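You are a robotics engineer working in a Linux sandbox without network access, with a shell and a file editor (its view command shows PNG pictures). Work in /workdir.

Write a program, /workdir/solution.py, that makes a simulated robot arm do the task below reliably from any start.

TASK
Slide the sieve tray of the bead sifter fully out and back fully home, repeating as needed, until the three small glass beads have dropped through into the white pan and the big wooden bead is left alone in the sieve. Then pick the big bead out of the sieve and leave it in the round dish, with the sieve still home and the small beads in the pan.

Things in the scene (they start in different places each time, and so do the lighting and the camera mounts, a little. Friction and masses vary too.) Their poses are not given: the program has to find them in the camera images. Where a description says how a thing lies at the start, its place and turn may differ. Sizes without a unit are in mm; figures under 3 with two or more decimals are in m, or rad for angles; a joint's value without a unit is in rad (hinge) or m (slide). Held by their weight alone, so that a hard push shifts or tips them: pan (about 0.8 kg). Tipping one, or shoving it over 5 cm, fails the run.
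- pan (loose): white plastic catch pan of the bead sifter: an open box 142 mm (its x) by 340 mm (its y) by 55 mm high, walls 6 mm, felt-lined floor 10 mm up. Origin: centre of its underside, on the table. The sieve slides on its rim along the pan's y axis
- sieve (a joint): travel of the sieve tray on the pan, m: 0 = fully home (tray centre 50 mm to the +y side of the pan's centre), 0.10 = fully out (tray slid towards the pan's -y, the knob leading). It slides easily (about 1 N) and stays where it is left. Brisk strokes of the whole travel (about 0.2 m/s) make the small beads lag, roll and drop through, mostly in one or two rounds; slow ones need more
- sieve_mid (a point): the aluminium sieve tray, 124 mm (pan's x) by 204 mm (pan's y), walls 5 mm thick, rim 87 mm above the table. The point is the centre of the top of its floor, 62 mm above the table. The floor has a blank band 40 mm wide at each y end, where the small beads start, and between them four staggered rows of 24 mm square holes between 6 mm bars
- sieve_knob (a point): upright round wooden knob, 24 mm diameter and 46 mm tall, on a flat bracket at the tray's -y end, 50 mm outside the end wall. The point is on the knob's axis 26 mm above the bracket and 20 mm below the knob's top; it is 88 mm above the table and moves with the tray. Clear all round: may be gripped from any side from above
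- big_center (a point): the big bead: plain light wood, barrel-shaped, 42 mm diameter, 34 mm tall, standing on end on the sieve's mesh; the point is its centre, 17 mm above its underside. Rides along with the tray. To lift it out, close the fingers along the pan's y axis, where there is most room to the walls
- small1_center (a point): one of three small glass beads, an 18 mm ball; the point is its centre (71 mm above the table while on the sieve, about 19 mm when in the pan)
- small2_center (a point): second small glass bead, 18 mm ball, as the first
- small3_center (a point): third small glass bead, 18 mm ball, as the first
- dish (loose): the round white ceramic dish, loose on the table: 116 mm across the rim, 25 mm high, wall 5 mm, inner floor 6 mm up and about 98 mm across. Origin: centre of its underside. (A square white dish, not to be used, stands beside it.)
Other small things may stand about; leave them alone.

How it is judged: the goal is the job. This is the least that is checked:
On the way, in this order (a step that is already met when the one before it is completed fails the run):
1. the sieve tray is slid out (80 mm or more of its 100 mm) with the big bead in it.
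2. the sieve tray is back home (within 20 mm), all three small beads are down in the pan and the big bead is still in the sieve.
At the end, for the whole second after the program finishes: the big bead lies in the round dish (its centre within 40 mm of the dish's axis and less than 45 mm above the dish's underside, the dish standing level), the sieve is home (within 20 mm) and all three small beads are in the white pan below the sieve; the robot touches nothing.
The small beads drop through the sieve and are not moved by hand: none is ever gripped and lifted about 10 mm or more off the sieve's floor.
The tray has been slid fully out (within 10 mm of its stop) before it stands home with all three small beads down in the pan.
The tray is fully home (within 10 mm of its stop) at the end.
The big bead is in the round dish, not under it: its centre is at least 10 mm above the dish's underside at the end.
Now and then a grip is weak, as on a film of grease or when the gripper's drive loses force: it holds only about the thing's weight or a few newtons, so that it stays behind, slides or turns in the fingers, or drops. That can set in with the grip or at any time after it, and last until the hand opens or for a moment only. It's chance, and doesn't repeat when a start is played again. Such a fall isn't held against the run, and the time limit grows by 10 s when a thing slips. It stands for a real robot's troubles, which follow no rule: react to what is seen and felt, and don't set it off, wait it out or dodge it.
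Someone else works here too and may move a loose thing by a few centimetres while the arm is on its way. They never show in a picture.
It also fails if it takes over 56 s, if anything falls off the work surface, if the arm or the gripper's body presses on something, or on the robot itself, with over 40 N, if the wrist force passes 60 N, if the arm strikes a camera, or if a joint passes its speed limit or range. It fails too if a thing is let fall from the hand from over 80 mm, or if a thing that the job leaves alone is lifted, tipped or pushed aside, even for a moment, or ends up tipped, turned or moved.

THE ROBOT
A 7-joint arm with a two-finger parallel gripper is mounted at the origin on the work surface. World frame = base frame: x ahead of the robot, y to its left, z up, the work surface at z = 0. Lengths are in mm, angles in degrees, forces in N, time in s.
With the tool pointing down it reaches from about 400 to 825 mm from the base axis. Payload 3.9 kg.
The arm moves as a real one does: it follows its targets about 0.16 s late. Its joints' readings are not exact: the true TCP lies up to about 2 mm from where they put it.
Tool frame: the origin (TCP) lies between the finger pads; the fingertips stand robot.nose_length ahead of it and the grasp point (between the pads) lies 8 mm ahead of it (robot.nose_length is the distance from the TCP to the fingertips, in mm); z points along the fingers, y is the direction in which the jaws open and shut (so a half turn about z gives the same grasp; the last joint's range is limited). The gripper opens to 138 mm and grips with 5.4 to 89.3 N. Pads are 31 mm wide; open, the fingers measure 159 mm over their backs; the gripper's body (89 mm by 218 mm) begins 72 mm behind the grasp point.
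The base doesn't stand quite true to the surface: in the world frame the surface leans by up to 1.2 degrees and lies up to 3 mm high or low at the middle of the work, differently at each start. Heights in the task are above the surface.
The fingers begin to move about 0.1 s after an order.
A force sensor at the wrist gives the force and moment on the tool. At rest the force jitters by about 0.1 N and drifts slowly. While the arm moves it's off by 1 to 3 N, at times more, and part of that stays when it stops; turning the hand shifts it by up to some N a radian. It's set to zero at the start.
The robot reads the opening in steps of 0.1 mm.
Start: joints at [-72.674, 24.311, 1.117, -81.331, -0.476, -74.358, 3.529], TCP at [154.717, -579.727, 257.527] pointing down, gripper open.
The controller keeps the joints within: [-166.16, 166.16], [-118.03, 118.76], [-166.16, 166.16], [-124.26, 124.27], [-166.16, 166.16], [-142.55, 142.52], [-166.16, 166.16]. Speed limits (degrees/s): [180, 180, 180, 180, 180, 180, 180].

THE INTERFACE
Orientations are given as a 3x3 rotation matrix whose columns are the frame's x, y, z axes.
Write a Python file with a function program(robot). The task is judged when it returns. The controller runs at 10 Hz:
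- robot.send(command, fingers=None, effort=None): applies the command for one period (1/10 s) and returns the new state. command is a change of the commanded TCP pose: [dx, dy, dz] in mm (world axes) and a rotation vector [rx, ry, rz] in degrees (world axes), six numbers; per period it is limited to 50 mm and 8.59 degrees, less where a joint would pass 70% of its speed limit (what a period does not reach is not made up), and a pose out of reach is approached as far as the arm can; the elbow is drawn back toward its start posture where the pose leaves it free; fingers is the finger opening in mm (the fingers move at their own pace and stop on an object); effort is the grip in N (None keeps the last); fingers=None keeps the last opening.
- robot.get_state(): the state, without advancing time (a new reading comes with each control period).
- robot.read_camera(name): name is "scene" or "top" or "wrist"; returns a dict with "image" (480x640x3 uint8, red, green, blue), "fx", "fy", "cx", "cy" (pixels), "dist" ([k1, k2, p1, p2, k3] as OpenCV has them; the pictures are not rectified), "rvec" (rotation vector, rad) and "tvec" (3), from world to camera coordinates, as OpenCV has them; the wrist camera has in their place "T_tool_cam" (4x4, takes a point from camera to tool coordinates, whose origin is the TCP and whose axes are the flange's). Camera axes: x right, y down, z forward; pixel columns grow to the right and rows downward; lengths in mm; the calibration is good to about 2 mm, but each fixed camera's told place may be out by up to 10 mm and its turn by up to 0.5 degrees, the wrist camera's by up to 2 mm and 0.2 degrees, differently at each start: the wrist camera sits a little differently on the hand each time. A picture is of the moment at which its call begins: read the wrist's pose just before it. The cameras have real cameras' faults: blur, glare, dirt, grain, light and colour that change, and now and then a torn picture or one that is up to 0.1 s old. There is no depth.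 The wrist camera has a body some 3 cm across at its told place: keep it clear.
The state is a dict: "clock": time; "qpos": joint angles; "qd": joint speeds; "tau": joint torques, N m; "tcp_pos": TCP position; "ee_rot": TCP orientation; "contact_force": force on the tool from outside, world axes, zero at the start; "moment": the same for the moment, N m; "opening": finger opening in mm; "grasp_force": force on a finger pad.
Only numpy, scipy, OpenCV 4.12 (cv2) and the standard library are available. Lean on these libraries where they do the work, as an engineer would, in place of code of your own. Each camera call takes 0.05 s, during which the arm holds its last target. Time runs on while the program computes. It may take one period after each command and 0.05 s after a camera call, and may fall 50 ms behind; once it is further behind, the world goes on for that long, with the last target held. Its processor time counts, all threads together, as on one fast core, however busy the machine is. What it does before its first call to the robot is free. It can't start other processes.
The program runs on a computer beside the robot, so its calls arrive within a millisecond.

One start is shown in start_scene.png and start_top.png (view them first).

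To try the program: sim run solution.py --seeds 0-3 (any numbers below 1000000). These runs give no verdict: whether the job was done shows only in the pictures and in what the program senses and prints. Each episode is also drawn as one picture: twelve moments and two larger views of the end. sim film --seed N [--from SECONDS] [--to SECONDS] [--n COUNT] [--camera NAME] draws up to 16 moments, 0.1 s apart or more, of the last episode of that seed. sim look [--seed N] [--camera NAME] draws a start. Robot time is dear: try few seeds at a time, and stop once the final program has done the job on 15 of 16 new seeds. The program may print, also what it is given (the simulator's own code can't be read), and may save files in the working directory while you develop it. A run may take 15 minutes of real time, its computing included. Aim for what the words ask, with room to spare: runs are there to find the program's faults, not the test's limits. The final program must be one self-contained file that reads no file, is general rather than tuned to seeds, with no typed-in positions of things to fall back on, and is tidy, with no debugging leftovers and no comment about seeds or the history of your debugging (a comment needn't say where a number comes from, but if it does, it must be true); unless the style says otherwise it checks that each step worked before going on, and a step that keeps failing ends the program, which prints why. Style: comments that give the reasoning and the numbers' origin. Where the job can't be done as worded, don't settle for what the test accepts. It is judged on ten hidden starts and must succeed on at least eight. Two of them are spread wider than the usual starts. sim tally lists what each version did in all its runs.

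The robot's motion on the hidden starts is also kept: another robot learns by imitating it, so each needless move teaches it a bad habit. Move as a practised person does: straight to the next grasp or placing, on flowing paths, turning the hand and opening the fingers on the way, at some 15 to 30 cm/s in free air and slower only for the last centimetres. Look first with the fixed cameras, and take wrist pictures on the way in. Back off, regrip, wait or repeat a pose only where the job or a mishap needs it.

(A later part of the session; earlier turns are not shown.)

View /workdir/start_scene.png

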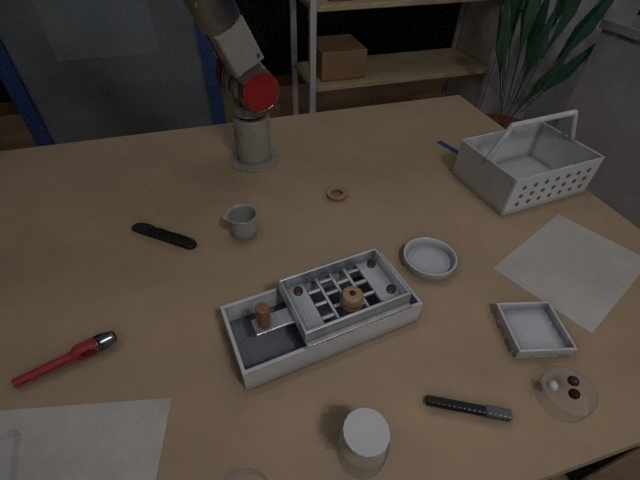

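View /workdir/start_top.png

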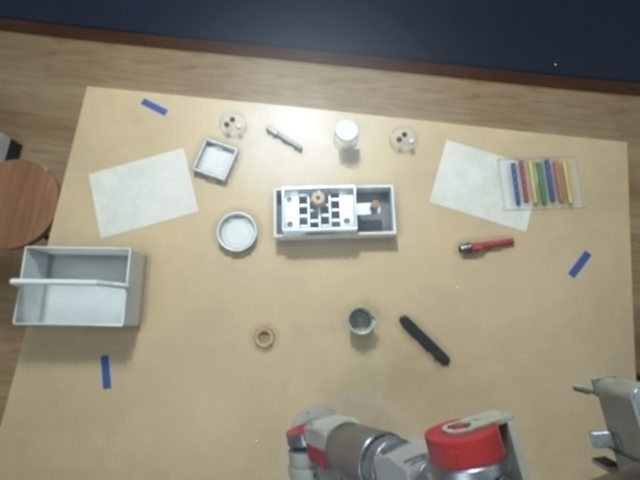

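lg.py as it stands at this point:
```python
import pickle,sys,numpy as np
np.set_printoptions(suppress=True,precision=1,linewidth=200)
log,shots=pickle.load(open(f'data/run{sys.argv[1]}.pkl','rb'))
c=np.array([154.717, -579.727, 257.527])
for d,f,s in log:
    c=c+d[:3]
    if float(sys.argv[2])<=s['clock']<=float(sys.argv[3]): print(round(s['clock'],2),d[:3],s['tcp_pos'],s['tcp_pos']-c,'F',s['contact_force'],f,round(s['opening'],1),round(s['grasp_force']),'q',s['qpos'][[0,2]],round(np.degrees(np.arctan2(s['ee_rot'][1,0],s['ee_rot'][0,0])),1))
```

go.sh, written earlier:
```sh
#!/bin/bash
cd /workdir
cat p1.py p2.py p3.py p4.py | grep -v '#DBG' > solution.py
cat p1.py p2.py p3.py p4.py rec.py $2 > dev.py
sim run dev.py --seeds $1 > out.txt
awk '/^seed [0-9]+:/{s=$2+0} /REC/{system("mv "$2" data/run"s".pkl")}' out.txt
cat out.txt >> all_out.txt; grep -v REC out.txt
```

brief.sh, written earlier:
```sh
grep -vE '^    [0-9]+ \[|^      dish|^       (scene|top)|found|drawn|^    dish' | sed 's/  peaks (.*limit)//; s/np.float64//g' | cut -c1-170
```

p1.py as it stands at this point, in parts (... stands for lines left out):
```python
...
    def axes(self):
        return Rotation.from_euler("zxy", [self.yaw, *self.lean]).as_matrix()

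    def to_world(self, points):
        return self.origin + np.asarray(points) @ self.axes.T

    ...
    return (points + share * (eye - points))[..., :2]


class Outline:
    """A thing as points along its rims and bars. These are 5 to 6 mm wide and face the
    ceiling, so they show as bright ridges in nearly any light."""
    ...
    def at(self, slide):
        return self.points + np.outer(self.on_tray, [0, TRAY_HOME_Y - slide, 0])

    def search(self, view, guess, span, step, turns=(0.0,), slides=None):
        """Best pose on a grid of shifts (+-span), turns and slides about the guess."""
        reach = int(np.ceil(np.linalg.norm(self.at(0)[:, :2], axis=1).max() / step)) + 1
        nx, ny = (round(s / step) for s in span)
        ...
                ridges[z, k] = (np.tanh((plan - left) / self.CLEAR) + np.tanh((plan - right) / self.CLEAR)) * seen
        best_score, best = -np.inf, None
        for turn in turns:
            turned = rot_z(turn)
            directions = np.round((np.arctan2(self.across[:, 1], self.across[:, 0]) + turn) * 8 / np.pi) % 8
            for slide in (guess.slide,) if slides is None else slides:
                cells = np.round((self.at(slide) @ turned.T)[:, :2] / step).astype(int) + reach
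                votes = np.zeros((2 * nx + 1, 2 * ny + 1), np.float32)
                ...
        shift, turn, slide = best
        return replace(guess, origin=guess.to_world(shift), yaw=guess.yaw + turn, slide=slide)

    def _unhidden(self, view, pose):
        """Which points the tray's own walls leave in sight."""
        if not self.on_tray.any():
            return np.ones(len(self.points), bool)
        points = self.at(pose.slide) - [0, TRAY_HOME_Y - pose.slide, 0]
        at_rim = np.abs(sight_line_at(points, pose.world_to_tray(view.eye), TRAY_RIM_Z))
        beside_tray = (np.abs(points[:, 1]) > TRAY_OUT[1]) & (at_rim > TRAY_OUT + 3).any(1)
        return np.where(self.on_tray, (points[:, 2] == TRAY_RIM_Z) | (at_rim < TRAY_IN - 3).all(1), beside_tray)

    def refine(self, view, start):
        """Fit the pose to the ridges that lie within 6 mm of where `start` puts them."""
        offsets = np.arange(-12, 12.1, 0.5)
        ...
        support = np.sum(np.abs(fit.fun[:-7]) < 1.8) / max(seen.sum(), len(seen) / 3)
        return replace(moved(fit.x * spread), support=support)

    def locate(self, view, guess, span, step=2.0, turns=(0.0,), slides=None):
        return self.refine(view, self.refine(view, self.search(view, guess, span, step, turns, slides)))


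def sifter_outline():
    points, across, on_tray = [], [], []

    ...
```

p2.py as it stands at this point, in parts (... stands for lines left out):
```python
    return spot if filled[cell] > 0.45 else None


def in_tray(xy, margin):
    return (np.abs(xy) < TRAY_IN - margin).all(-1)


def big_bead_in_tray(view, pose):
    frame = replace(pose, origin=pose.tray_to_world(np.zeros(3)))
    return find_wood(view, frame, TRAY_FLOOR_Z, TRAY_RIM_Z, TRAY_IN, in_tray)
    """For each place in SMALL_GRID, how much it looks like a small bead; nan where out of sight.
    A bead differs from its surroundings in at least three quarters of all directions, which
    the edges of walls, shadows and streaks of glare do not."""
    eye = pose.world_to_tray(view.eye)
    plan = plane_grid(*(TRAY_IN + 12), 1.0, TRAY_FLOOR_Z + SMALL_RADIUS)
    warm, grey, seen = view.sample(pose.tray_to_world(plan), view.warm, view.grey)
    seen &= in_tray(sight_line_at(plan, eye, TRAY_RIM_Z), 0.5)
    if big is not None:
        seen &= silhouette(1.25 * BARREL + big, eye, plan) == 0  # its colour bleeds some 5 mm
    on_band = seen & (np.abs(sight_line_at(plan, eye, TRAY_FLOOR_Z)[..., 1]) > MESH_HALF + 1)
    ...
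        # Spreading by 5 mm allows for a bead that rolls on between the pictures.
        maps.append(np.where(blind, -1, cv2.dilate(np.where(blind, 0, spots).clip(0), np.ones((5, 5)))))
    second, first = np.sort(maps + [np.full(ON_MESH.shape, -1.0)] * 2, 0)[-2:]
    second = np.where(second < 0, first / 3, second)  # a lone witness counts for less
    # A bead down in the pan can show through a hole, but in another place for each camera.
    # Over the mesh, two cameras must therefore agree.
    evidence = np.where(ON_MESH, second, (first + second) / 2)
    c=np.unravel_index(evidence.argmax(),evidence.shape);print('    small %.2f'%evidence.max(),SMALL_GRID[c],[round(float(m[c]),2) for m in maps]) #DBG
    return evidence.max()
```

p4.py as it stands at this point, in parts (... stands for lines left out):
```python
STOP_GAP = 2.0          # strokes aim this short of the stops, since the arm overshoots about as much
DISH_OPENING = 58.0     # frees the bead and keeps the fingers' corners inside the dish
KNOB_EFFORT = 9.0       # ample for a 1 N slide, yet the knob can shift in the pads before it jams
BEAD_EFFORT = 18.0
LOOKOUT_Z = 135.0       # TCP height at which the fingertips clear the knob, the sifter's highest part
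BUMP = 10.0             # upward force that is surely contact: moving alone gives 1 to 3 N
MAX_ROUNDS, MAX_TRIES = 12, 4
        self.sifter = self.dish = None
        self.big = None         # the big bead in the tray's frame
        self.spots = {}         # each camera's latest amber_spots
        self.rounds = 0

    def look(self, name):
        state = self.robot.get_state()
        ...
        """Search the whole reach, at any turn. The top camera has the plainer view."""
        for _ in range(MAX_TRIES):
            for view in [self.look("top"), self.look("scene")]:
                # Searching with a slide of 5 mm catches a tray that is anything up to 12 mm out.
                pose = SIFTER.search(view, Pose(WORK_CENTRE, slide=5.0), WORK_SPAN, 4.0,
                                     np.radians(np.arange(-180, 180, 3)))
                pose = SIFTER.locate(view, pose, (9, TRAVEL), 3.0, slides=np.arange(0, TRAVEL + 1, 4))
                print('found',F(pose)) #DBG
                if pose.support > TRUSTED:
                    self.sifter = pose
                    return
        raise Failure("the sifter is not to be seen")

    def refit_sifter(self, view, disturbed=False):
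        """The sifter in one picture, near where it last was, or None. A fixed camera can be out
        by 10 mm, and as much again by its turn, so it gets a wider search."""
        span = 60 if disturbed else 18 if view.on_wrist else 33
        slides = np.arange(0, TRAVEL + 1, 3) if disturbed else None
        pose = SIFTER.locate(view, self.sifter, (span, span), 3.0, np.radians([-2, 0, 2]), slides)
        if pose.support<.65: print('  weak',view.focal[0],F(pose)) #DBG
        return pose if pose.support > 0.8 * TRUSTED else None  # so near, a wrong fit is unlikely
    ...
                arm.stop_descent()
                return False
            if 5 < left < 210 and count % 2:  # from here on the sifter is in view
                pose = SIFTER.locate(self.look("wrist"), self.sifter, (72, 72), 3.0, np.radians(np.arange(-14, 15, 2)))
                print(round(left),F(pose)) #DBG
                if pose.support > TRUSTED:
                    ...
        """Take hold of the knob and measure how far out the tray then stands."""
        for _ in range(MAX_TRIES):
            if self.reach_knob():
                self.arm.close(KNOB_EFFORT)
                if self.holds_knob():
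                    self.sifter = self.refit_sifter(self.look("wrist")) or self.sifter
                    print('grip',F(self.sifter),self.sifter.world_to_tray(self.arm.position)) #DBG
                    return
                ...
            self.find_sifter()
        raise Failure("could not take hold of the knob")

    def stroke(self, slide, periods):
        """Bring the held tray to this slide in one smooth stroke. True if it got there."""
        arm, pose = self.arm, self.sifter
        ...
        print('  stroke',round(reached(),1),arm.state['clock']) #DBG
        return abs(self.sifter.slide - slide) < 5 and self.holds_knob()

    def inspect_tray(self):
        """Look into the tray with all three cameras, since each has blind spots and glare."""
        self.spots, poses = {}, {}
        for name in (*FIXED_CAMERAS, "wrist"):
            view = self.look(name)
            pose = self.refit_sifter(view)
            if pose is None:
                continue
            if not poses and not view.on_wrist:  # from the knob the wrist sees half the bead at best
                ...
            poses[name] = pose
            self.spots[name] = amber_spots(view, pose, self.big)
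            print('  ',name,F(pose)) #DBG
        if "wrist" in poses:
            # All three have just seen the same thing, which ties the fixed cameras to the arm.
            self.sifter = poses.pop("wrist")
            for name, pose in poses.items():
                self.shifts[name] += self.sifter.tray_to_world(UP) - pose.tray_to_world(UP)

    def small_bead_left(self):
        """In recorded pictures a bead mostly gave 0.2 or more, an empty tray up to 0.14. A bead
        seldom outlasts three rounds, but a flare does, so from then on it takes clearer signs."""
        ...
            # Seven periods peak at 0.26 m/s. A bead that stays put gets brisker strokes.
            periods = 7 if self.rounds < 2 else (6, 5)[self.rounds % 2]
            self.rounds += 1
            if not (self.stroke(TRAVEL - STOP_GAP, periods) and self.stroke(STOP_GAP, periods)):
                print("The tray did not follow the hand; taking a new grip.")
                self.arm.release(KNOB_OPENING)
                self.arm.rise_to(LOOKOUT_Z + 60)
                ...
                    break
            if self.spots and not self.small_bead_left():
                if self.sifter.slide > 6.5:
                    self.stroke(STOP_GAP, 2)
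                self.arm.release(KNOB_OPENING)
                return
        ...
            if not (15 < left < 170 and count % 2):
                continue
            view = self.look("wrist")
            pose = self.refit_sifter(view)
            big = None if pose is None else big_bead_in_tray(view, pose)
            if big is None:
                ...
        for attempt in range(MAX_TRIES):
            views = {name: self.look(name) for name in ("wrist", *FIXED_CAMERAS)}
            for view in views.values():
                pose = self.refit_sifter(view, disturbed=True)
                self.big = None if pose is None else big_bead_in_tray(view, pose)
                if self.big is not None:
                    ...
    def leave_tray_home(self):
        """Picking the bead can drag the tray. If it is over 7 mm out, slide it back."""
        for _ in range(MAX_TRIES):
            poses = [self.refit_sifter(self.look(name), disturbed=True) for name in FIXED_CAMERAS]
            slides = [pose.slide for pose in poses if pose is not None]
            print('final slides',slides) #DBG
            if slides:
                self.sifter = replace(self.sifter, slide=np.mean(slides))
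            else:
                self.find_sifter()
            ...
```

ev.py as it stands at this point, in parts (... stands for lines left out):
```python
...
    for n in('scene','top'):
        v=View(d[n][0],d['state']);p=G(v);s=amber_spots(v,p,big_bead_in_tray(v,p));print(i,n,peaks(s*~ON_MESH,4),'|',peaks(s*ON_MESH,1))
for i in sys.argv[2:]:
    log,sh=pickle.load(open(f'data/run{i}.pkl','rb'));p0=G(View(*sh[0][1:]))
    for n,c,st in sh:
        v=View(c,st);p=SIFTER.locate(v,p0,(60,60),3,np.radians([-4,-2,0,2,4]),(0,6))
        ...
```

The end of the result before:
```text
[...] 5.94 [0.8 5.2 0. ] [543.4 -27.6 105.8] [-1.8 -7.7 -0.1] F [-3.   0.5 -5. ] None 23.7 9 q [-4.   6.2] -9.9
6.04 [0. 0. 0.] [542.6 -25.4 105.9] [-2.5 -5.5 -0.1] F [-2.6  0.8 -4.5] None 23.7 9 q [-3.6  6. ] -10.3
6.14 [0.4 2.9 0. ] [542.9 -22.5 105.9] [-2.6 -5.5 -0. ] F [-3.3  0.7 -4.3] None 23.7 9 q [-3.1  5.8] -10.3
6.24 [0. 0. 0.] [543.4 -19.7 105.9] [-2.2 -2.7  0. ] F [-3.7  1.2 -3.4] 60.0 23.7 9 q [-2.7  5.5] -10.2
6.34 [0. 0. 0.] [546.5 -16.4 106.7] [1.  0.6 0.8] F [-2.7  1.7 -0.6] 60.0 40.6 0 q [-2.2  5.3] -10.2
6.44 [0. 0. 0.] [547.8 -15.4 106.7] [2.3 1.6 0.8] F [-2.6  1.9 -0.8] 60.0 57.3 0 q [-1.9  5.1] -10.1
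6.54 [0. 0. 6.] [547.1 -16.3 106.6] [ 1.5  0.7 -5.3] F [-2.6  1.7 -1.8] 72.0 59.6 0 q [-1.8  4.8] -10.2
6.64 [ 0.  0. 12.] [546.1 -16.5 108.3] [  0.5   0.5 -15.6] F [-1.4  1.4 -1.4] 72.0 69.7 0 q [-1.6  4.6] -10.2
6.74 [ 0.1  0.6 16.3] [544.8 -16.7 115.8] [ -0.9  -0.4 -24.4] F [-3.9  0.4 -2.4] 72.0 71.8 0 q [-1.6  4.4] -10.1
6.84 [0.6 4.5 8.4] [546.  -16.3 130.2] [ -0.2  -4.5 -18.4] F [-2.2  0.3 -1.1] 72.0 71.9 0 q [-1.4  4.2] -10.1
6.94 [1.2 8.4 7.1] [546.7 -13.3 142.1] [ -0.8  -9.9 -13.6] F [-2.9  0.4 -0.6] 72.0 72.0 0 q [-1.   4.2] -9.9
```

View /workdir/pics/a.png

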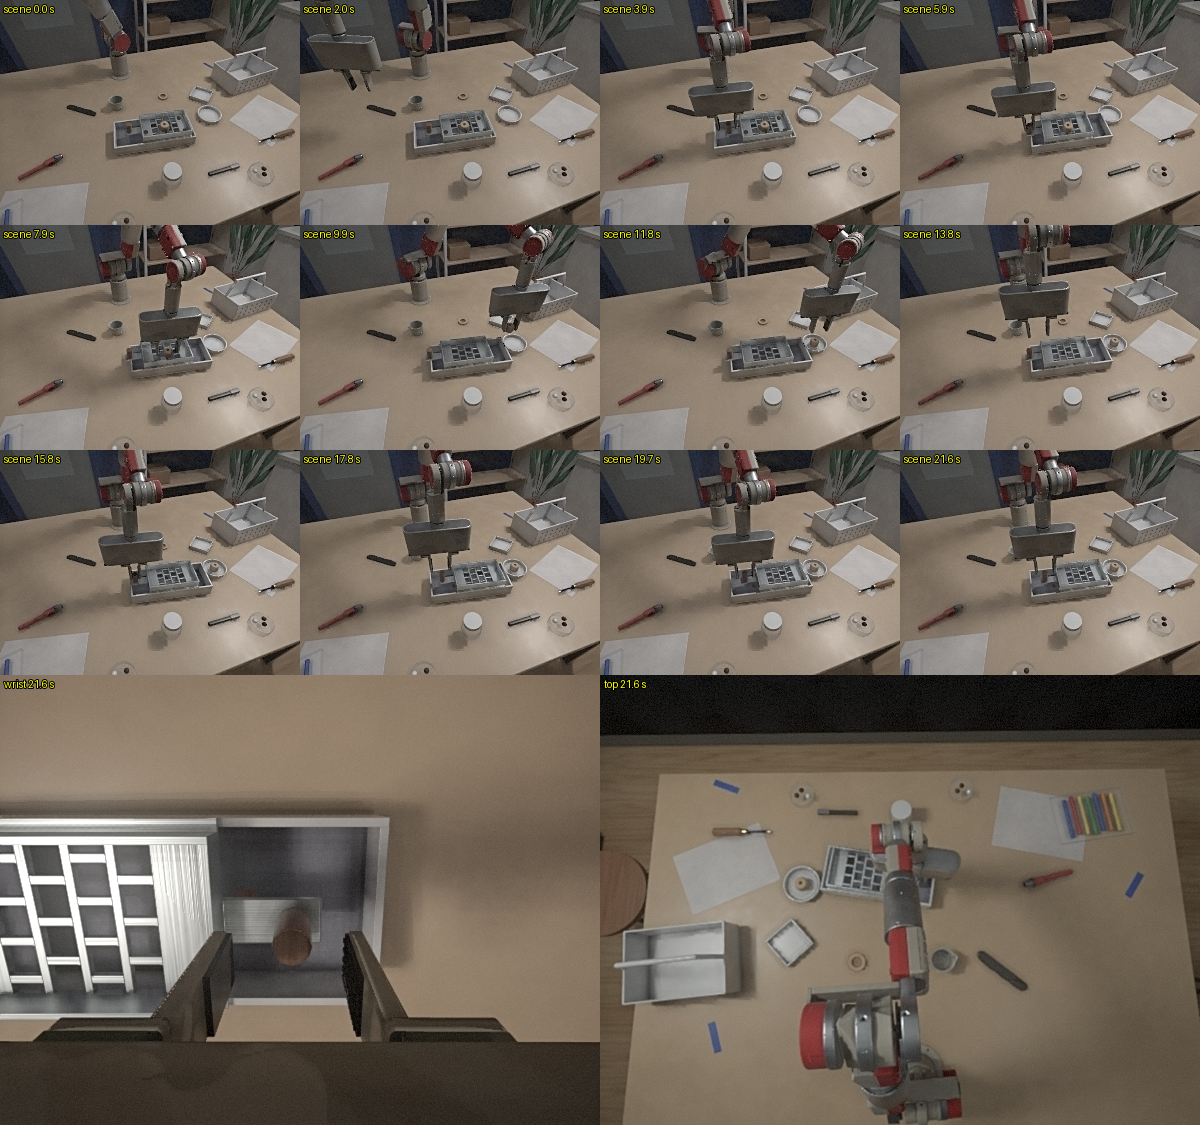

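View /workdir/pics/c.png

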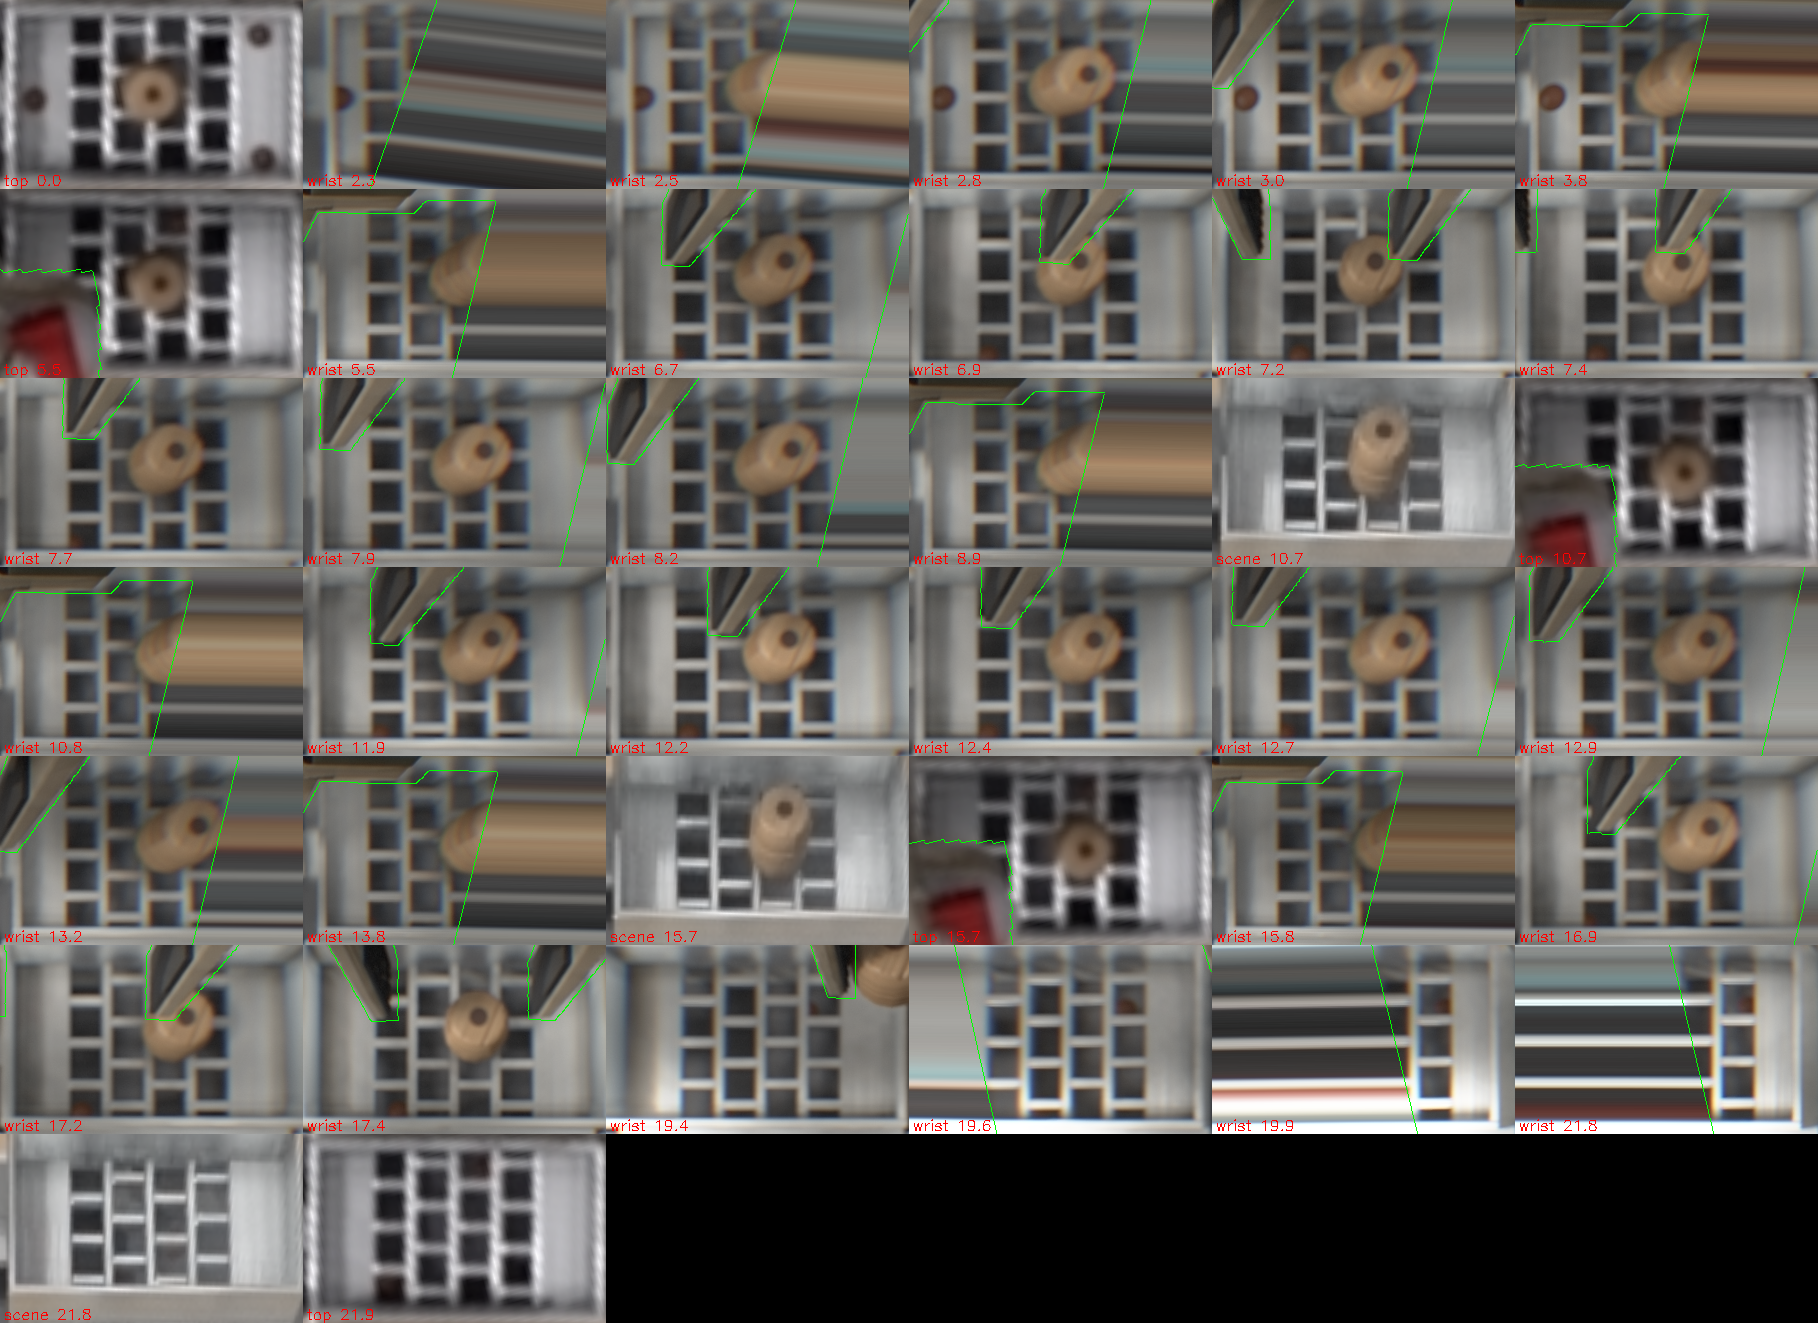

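```bash
cd /workdir; python3 - <<'E'
def rep(s,a,b):
    assert a in s,a
    return s.replace(a,b)
s=open('p1.py').read()
s=rep(s,'''turns=(0.0,), slides=None):
        """Best pose on a grid of shifts (+-span), turns and slides about the guess."""''','''turns):
        """Best pose on a grid of shifts (+-span) and turns about the guess."""''')
a=s.index("            for slide in (guess.slide,)");b=s.index("    def _unhidden")
s=s[:a]+'''            cells = np.round((self.at(guess.slide) @ rot_z(turn).T)[:, :2] / step).astype(int) + reach
            votes = np.zeros((2 * nx + 1, 2 * ny + 1), np.float32)
            for (i, j), z, k in zip(cells.tolist(), self.points[:, 2].tolist(), directions.tolist()):
                votes += ridges[z, k][i:i + 2 * nx + 1, j:j + 2 * ny + 1]
            _, score, _, (j, i) = cv2.minMaxLoc(votes)
            if score > best_score:
                best_score, best = score, ([(i - nx) * step, (j - ny) * step, 0], turn)
        shift, turn = best
        return replace(guess, origin=guess.to_world(shift), yaw=guess.yaw + turn)

    def search_slide(self, view, pose):
        """With the tray where it was found, try the pan at every slide beneath it."""
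        slides = np.arange(0, TRAVEL + 1, 2)
        pan = ~self.on_tray
        points = self.points[pan] + np.outer(slides - TRAY_HOME_Y, [0, 1, 0])[:, None]
        flanks = self.FLANK * np.array([-1, 0, 1])[:, None, None, None] * self.across[pan]
        grey, seen = view.sample(pose.tray_to_world(points + flanks), view.grey)
        votes = np.tanh((grey[1] - grey[[0, 2]]) / self.CLEAR).sum(0)
        votes *= seen.all(0) & beside_tray(points, pose.world_to_tray(view.eye))
        return pose.with_pan_at(slides[votes.sum(1).argmax()])

'''+s[b:]
s=rep(s,"            turned = rot_z(turn)\n","")
a=s.index("        at_rim = np.abs(sight_line_at(points, pose.world");b=s.index("    def refine")
s=s[:a]+'''        eye = pose.world_to_tray(view.eye)
        within = (points[:, 2] == TRAY_RIM_Z) | in_tray(sight_line_at(points, eye, TRAY_RIM_Z), 3)
        return np.where(self.on_tray, within, beside_tray(points, eye))

'''+s[b:]
it='''def in_tray(xy, margin):
    return (np.abs(xy) < TRAY_IN - margin).all(-1)


'''
s=rep(s,"class Outline:",it+'''def beside_tray(points, eye):
    """Which points of the pan's rim, in the tray's frame, the tray neither covers nor hides."""
    return (np.abs(points[..., 1]) > TRAY_OUT[1]) & ~in_tray(sight_line_at(points, eye, TRAY_RIM_Z), -8)


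class Outline:''')
a=s.index("    def locate(");b=s.index("def sifter_outline")
s=s[:a]+'''    def locate(self, view, guess, span, step=2.0, turns=(0.0,), any_slide=False):
        pose = self.refine(view, self.search(view, guess, span, step, turns))
        return self.refine(view, self.search_slide(view, pose) if any_slide else pose)


'''+s[b:]
s=rep(s,"    def to_world(",'''    def with_pan_at(self, slide):
        """The tray in the same place, with the pan moved beneath it to give this slide."""
        return replace(self, origin=self.to_world([0, slide - self.slide, 0]), slide=slide)

    def to_world(''')
open('p1.py','w').write(s)
s=open('p2.py').read()
s=rep(s,it,'')
s=rep(s,"    second = np.where(second < 0, first / 3, second)  # a lone witness counts for less\n","    on_band = np.where(second < 0, 0.7 * first, (first + second) / 2)  # a lone witness counts for less\n")
s=rep(s,"np.where(ON_MESH, second, (first + second) / 2)","np.where(ON_MESH, second, on_band)")
open('p2.py','w').write(s)

s=open('p4.py').read()
a=s.index("                # Searching with a slide of 5");b=s.index("                print('found'")
s=s[:a]+'''                # The tray has most of the outline, so it is found even if the guessed slide is off.
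                pose = SIFTER.locate(view, Pose(WORK_CENTRE, slide=5.0), WORK_SPAN, 4.0,
                                     np.radians(np.arange(-180, 180, 3)), any_slide=True)
'''+s[b:]
s=rep(s,"view, disturbed=False)","view, any_slide=True)")
s=rep(s,'''        span = 60 if disturbed else 18 if view.on_wrist else 33
        slides = np.arange(0, TRAVEL + 1, 3) if disturbed else None
''','''        span = 24 if view.on_wrist else 45
''')
s=rep(s,"[-2, 0, 2]), slides)","[-2, 0, 2]), any_slide)")
s=s.replace(", disturbed=True)",")")
s=rep(s,'''            pose = self.refit_sifter(view)
            big = None''','''            pose = self.refit_sifter(view, any_slide=False)  # the pan's ends are out of sight
            big = None''')
s=rep(s,'''                pose = SIFTER.locate(self.look("wrist"), self.sifter, (72, 72), 3.0, np.radians(np.arange(-14, 15, 2)))''','''                # The wide search allows for the fixed camera's error and for someone moving the pan.
                pose = SIFTER.locate(self.look("wrist"), self.sifter, (72, 72), 3.0,
                                     np.radians(np.arange(-14, 15, 2)))''')
s=rep(s,'''self.refit_sifter(self.look("wrist")) or''','''self.refit_sifter(self.look("wrist"), any_slide=False) or''')
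s=rep(s,'''                self.arm.close(KNOB_EFFORT)
''','''                self.unloaded = self.arm.force[2]
                self.arm.close(KNOB_EFFORT)
''')
s=rep(s,"        self.rounds = 0\n","        self.unloaded = 0.0     # the vertical force reading just before the knob was gripped\n        self.rounds = 0\n")
s=rep(s,"BEAD_EFFORT = 18.0\n","KNOB_LOAD = 7.0         # downward, about the pan's weight; some 35 N would tip it with the tray out\nBEAD_EFFORT = 18.0      # many times the weight of a wooden bead this size (about 0.3 N)\n")
a=s.index("    def stroke(");b=s.index("    def inspect_tray")
s=s[:a]+'''    def bear_down(self):
        """This period's change of height that keeps a light load on the held knob. Left alone,
        the hand creeps into lifting it, and the unloaded pan then slides along with the tray."""
        load = self.arm.force[2] - self.unloaded
        sunk = KNOB_TCP_Z - self.sifter.world_to_tray(self.arm.target)[2]
        # The fingertips start 25 mm above the bracket, so they may sink 15 mm.
        return np.clip(0.1 * (load - KNOB_LOAD), -0.9 if sunk < 15 else 0, 0.15) * UP

    def stroke(self, slide, periods):
        """Bring the held tray to this slide in one smooth stroke."""
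        arm, pose = self.arm, self.sifter
        outward = -pose.axes[:, 1]
        held_at = arm.position
        length = slide - pose.slide - (arm.target - held_at) @ outward

        def reached():
            return pose.slide + (arm.position - held_at) @ outward

        # Minimum jerk: a hard landing would shove the pan and walk the big bead toward a wall.
        t = np.linspace(0, 1, periods + 1)
        for share in np.diff(t ** 3 * (10 - 15 * t + 6 * t * t)):
            arm.step(arm.target + outward * length * share + self.bear_down())
        # The arm is 0.16 s behind, and its joints' friction can leave it 7 mm short: lead it on.
        for waited in range(7):
            short = slide - reached()
            if short * np.sign(slide - pose.slide) < 3:
                break
            arm.step(arm.target + outward * np.clip(short / 2, -3, 3) * (waited > 0) + self.bear_down())
        self.sifter = replace(pose, slide=reached())
        print('  stroke',round(reached(),1),arm.state['clock']) #DBG

    def adopt_slide(self, *seen):
        """The hand tells where the tray is, but only pictures tell whether the pan kept still."""
        self.sifter = self.sifter.with_pan_at(float(np.clip(np.median(seen), 0, TRAVEL)))

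    def stroke_out(self, periods):
        """True once the tray is within 7 mm of its outer stop."""
        for _ in range(2):
            self.stroke(TRAVEL - STOP_GAP, periods)
            if not self.holds_knob():
                return False
            slides = [self.sifter.slide]
            for name in FIXED_CAMERAS:  # the second is only asked if the first disagrees with the hand
                pose = self.refit_sifter(self.look(name))
                slides.append(slides[0] if pose is None else pose.slide)
                if abs(slides[-1] - slides[0]) < 5:
                    break
            print('  out',np.array(slides)) #DBG
            self.adopt_slide(*slides)
            if self.sifter.slide > TRAVEL - 7:
                return True
        return False

'''+s[b:]
a=s.index('        if "wrist" in poses:');b=s.index("    def small_bead_left")
s=s[:a]+'''        slides = [poses.get(name, self.sifter).slide for name in (*FIXED_CAMERAS, "wrist")]
        if "wrist" in poses:
            # All three have just seen the same thing, which ties the fixed cameras to the arm.
            self.sifter = poses.pop("wrist")
            for name, pose in poses.items():
                self.shifts[name] += self.sifter.tray_to_world(UP) - pose.tray_to_world(UP)
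        self.adopt_slide(*slides)

'''+s[b:]
s=rep(s,'''            if not (self.stroke(TRAVEL - STOP_GAP, periods) and self.stroke(STOP_GAP, periods)):
''','''            was_out = self.stroke_out(periods)
            if was_out:
                self.stroke(STOP_GAP, periods)
            if not (was_out and self.holds_knob()):
''')
s=rep(s,"self.stroke(STOP_GAP, 2)","self.stroke(STOP_GAP, 4)")
s=rep(s,'''            slides = [pose.slide for pose in poses if pose is not None]
            print('final slides',slides) #DBG
            if slides:
                self.sifter = replace(self.sifter, slide=np.mean(slides))''','''            poses = [pose for pose in poses if pose is not None]
            print('final',*map(F,poses)) #DBG
            if poses:  # it was home when let go, so one camera's doubt is not enough
                self.sifter = min(poses, key=lambda pose: pose.slide)''')
open('p4.py','w').write(s)
E
sed -i 's/,(0,6))/,True)/' v.py ev.py
cat > ev3.py <<'E'
exec(open('p1.py').read())
import pickle
for i in (0,1,2,3,4,6,7,8,9,10,11,12,13,14):
    log,sh=pickle.load(open(f'data/run{i}.pkl','rb'))
    p0=SIFTER.locate(View(*sh[0][1:]),Pose(WORK_CENTRE,slide=5),WORK_SPAN,4,np.radians(np.arange(-30,30,3)),True);o=[]
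    for n,c,s in sh:
        if n=='wrist' and not 20<s['opening']<28: continue
        p=SIFTER.locate(View(c,s),p0,(45,120),3,np.radians([-2,0,2]),True);o.append(f'{n[0]}{s["clock"]:.0f}:{p.slide:.0f}')
    print(i,*o)
E
python3 ev3.py; ./go.sh 13 | sh brief.sh;  python3 lg.py 13 3.9 6.3; ./go.sh 7 | sh brief.sh;  python3 lg.py 7 3.8 6.3
```

```text
0 t0:9 w4:16 w4:100 w5:8 s5:4 t5:5 s12:3 t12:5
1 t0:4 w4:2 w5:94 w6:2 s6:2 t6:0 s12:2 t13:1
2 t0:6 s0:8 w4:71 s5:2 t6:2 w6:1 s7:8 t7:7 w7:7 s13:2 t13:1
3 t0:1 s0:3 w4:1 s6:4 t6:3 w6:2 s12:4 t12:1
4 t0:6 s0:5 w4:5 s5:1 t5:-1 w6:-0 s11:-1 t11:0 s11:-1 t11:0 s12:-1 t12:0 s19:-1 t19:0
6 t0:10 s0:10 w4:15 s5:-0 t5:1 w5:63 s7:2 t7:3 w7:4 s13:1 t13:2 s13:1 t13:2 s14:1 t14:2 s20:1 t20:2
7 t0:4 s0:2 w4:7 s6:28 t6:26 w6:27 s12:19 t12:19 w15:21 s17:1 t17:4
8 t0:8 s0:13 w4:8 s6:5 t6:0 w6:2 s12:5 t12:0
9 t0:7 s0:7 w4:5 s6:2 t6:0 w6:-2 s13:1 t13:1
10 t0:6 s0:5 w3:9 s5:3 t5:3 w5:5 s12:0 t12:1
11 t0:2 s0:3 w4:11 s6:8 t6:1 w6:2 s13:4 t13:2
12 t0:4 s0:5 w4:6 s5:3 t5:2 w6:-1 w9:1 s11:6 t11:6 w11:4 w14:6 s16:4 t16:3 w16:-0 s22:2 t22:1
13 t0:1 s0:2 w4:0 s6:68 t6:64 w6:64 s12:67 t12:67 w15:68 s17:15 t17:15 w19:18 s20:4 t20:4
14 t0:6 s0:7 w3:5 s5:3 t5:0 w5:-1 s12:2 t12:1
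seed 13: ran (13.52 s, 0.17 s of it while the program computed)
: {'wrist_N': 14.78, 'joint_speed': 0.16}; upsets: ['dish was moved 32 mm at 7.8 s']
  printed:
    grip [563.1  39.   -0.7] yaw -8.2 s 0.5 lean [ 0. -0.] sup 0.89 [  -2.  -149.7  104.5]
      stroke 102.1 4.9167
      out [102.1 100.3]
      stroke -5.2 5.7667
       wrist [568.3  42.   -0.8] yaw -6.3 s 0.5 lean [ 0. -0.] sup 0.88
        small 0.05 [-50.  90.  71.] [0.07, -1.0, -1.0]
        small 0.08 [-45.  80.  71.] [0.08, 0.0, 0.08]
        small 0.08 [-45.   82.5  71. ] [0.08, 0.0, 0.09]
        small 0.08 [-35.  85.  71.] [0.08, 0.0, 0.08]
    bead 41.675999999999995 [15.2 -4.7 89.4] [15.  -4.5 79. ]
    final [568.8  44.8  -1. ] yaw -6.6 s 1.2 lean [-0.  0.] sup 0.84 [568.2  42.3  -1. ] yaw -6.4 s 0.8 lean [ 0. -0.] sup 0.89
    Done after 1 round(s): the sieve is clear and home, the big bead is in the dish.
1 run
3.97 [0. 0. 0.] [546.6 -63.5 104.2] [-1.2  2.7 -0.6] F [ 1.6 -3.9 -1.4] None 43.2 0 q [-12.1  12.2] -8.2
4.07 [0. 0. 0.] [546.7 -60.  103.8] [-1.   6.2 -1. ] F [ 1.6 -3.1 -0.5] None 23.7 9 q [-11.8  12. ] -7.9
4.22 [-0.3 -2.1 -0.3] [546.7 -60.  103.8] [-0.7  8.4 -0.8] F [ 1.5 -1.9  2.5] None 23.7 9 q [-11.4  11.5] -7.9
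4.32 [ -1.6 -11.   -0.3] [546.2 -63.6 103.8] [ 0.3 15.7 -0.4] F [ 1.3 -1.8  2.1] None 23.7 9 q [-11.4  11. ] -7.9
4.42 [ -2.9 -20.2  -0.4] [545.1 -71.9 103.7] [ 2.1 27.6 -0.1] F [ 0.  -1.2  4.3] None 23.7 9 q [-11.8  10.4] -7.9
4.52 [ -3.5 -23.9  -0.2] [543.5 -88.7 103.6] [ 4.  34.7 -0. ] F [ 0.5 -1.9  3.7] None 23.7 9 q [-13.    9.7] -7.9
4.62 [ -2.9 -20.2  -0.2] [ 540.7 -110.2  103.5] [ 4.2 33.4  0.1] F [-0.7 -3.   4.4] None 23.7 9 q [-14.7   9. ] -8.0
4.72 [ -1.6 -11.   -0.1] [ 538.  -131.3  103.5] [ 3.  23.3  0.2] F [-1.5 -3.8  6. ] None 23.7 9 q [-16.4   8.4] -8.1
4.82 [-0.3 -2.1  0. ] [ 535.7 -148.2  103.4] [1.  8.5 0.1] F [-0.7 -3.5  5.5] None 23.7 9 q [-17.8   7.9] -8.4
4.92 [ 0.  0. -0.] [ 533.6 -160.6  103.4] [-1.1 -4.   0.1] F [ 1.7 -3.3  2.7] None 23.7 9 q [-18.4   7.1] -9.1
5.07 [ 0.3  2.1 -0.3] [ 532.4 -162.7  103.4] [-2.6 -8.1  0.3] F [ 0.1 -4.5  3.6] None 23.7 9 q [-18.3   6.7] -9.2
5.17 [ 1.6 11.  -0.2] [ 532.6 -161.4  103.4] [ -4.  -17.8   0.6] F [ 1.  -6.1  3.9] None 23.7 9 q [-17.9   6.3] -9.2
5.27 [ 2.9 20.2 -0.2] [ 535.2 -152.1  103.4] [ -4.4 -28.8   0.8] F [ 0.2 -5.6  3.5] None 23.7 9 q [-16.8   6.2] -9.0
5.37 [ 3.5 24.  -0.2] [ 539.9 -134.3  103.4] [ -3.1 -35.    1. ] F [ 0.  -7.3  4.7] None 23.7 9 q [-15.    6.2] -8.5
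5.47 [ 2.9 20.2 -0.1] [ 544.9 -112.7  103.4] [ -1.1 -33.6   1.1] F [-1.2 -2.7  7.8] None 23.7 9 q [-12.7   6.2] -8.3
5.57 [ 1.6 11.   0.2] [548.  -91.3 103.4] [  0.5 -23.3   1. ] F [-2.1 -3.9 14. ] None 23.7 9 q [-10.5   6.1] -8.2
5.67 [0.3 2.1 0.2] [550.6 -73.2 103.4] [ 2.8 -7.2  0.8] F [-2.1 -4.4 13.4] None 23.7 9 q [-8.5  6. ] -7.9
5.77 [0.  0.  0.2] [553.8 -59.5 103.2] [5.9 6.4 0.4] F [ 1.1 -4.9  9.1] None 23.7 9 q [-7.5  6.4] -7.5
6.02 [0. 0. 0.] [555.3 -57.4 103.1] [7.4 8.5 0.4] F [ 1.8 -4.2 10.1] 60.0 23.7 9 q [-7.1  6. ] -7.5
6.12 [0. 0. 0.] [552.8 -57.3 101.8] [ 5.   8.7 -0.9] F [ 2.3 -3.3 -2.4] 60.0 40.6 0 q [-7.   5.9] -7.9
6.22 [0. 0. 0.] [552.4 -58.  101.3] [ 4.6  7.9 -1.4] F [ 2.1 -3.4 -2.6] 60.0 57.3 0 q [-6.8  5.5] -7.9
seed 7: ran (13.55 s, 0.25 s of it while the program computed)
: {'wrist_N': 16.47, 'joint_speed': 0.16}
  printed:
    grip [560.8  71.6   3. ] yaw -9.5 s 6.9 lean [0. 0.] sup 0.89 [  -1.  -151.2  102.9]
      stroke 98.9 4.9
      out [98.9 98.9]
      stroke -4.4 5.75
       wrist [561.8  74.9   3.4] yaw -9.6 s 2.1 lean [ 0.1 -0. ] sup 0.91
        small 0.07 [-17.5 -90.   71. ] [0.0, 0.11, 0.02]
        small 0.07 [ 42.5 -90.   71. ] [-1.0, -1.0, 0.1]
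        small 0.08 [ 42.5 -90.   71. ] [-1.0, -1.0, 0.12]
        small 0.07 [42.5 82.5 71. ] [0.05, 0.01, 0.1]
    bead 41.4 [ 0.2  1.4 89.3] [ 0.   1.5 79. ]
    final [559.8  73.    1.2] yaw -9.2 s -0.8 lean [0. 0.] sup 0.85 [562.5  74.3   1.2] yaw -9.5 s 1.2 lean [ 0. -0.] sup 0.99
    Done after 1 round(s): the sieve is clear and home, the big bead is in the dish.
1 run
3.85 [0. 0. 0.] [543.2 -35.7 107.4] [ 0.4 -0.7  1.2] F [-2.3  1.4 -1.2] 0 60.0 0 q [-10.7  14.1] -10.1
3.95 [0. 0. 0.] [542.5 -35.2 106.4] [-0.3 -0.2  0.2] F [-2.5  1.2 -1.2] None 43.2 0 q [-10.3  13.5] -10.1
4.05 [0. 0. 0.] [542.1 -34.7 105.9] [-0.7  0.3 -0.3] F [-1.5  0.9  0.2] None 23.7 9 q [-9.8 13. ] -10.2
4.2 [-0.3 -2.1 -0.4] [542.  -34.9 105.8] [-0.5  2.2  0. ] F [0.4 1.9 3.7] None 23.7 9 q [-9.4 12.3] -10.1
4.3 [ -1.8 -10.9  -0.2] [541.7 -36.3 105.8] [ 1.1 11.7  0.2] F [-0.2  3.4  4.7] None 23.7 9 q [-9.2 11.9] -10.1
4.4 [ -3.4 -20.1  -0.1] [540.7 -42.8 105.6] [ 3.4 25.2  0.1] F [0.3 3.6 4.8] None 23.7 9 q [-9.5 11.3] -10.1
4.5 [ -4.  -23.8  -0.1] [538.1 -58.1 105.4] [ 4.8 33.7 -0. ] F [-1.2  4.   3.6] None 23.7 9 q [-10.6  10.6] -10.2
4.6 [ -3.4 -20.1  -0.2] [534.6 -79.1 105. ] [ 4.7 32.8 -0.2] F [-1.   2.9  3.4] None 23.7 9 q [-12.3   9.8] -10.2
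4.7 [ -1.8 -10.9  -0.2] [531.  -99.7 104.7] [ 2.9 23.1 -0.3] F [-0.3  0.8  3.9] None 23.7 9 q [-13.9   9.1] -10.2
4.8 [-0.3 -2.1 -0.2] [ 528.  -115.3  104.4] [ 0.3  9.6 -0.4] F [-1.5  1.9  3.8] None 23.7 9 q [-15.1   8.5] -10.3
4.9 [ 0.   0.  -0.2] [ 526.1 -125.5  104.2] [-1.7 -0.6 -0.4] F [-1.4  0.9  2.4] None 23.7 9 q [-15.9   8. ] -10.5
5.05 [ 0.4  2.1 -0.4] [ 525.1 -128.6  104.2] [-3.  -5.9 -0.1] F [-2.9  0.6  3.2] None 23.7 9 q [-15.8   7.5] -10.5
5.15 [ 1.9 11.1 -0.2] [ 525.4 -126.7  104.2] [ -4.6 -15.1   0.2] F [-2.6 -0.4  3.3] None 23.7 9 q [-15.2   7.1] -10.5
5.25 [ 3.4 20.5 -0.2] [ 526.2 -122.2  104.3] [ -7.2 -31.    0.5] F [-2.4 -2.4  2.3] None 23.9 9 q [-14.2   6.5] -10.7
5.35 [ 4.1 24.2 -0.3] [ 529.  -105.7  104.5] [ -8.4 -38.8   1. ] F [-3.  -2.6  3.8] None 23.9 9 q [-12.3   6.5] -10.5
5.45 [ 3.4 20.5 -0.2] [533.2 -81.6 104.8] [ -7.7 -35.2   1.5] F [-4.6  1.  11.6] None 23.7 9 q [-9.9  6.5] -10.5
5.55 [ 1.9 11.1  0.2] [536.9 -59.9 105.2] [ -5.8 -24.6   1.7] F [-6.7  1.2 13.9] None 23.7 9 q [-7.6  6.4] -10.5
5.65 [0.4 2.1 0.2] [540.3 -40.  105.5] [-2.8 -6.9  1.9] F [-6.8 -0.5 13.7] None 23.7 9 q [-5.5  6.5] -10.2
5.75 [0.  0.  0.2] [543.6 -26.8 105.5] [0.5 6.4 1.8] F [-2.3  2.8 11.6] None 23.7 9 q [-4.5  6.9] -9.5
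6.0 [0. 0. 0.] [543.6 -26.8 105.5] [0.5 6.4 1.8] F [-3.9  0.9 11.7] 60.0 23.7 9 q [-4.1  6.3] -9.5
6.1 [0. 0. 0.] [544.4 -25.3 103.1] [ 1.2  7.9 -0.7] F [-2.8  1.3 -2.2] 60.0 40.6 0 q [-3.9  6.2] -9.6
6.2 [0. 0. 0.] [544.1 -24.9 102.9] [ 1.   8.3 -0.8] F [-2.6  2.9 -1.5] 60.0 57.3 0 q [-3.6  5.9] -9.5
6.3 [0. 0. 6.] [543.  -28.9 103.2] [-0.2  4.2 -6.6] F [-3.3  1.  -0.9] 72.0 59.6 0 q [-3.6  5.4] -9.8
```

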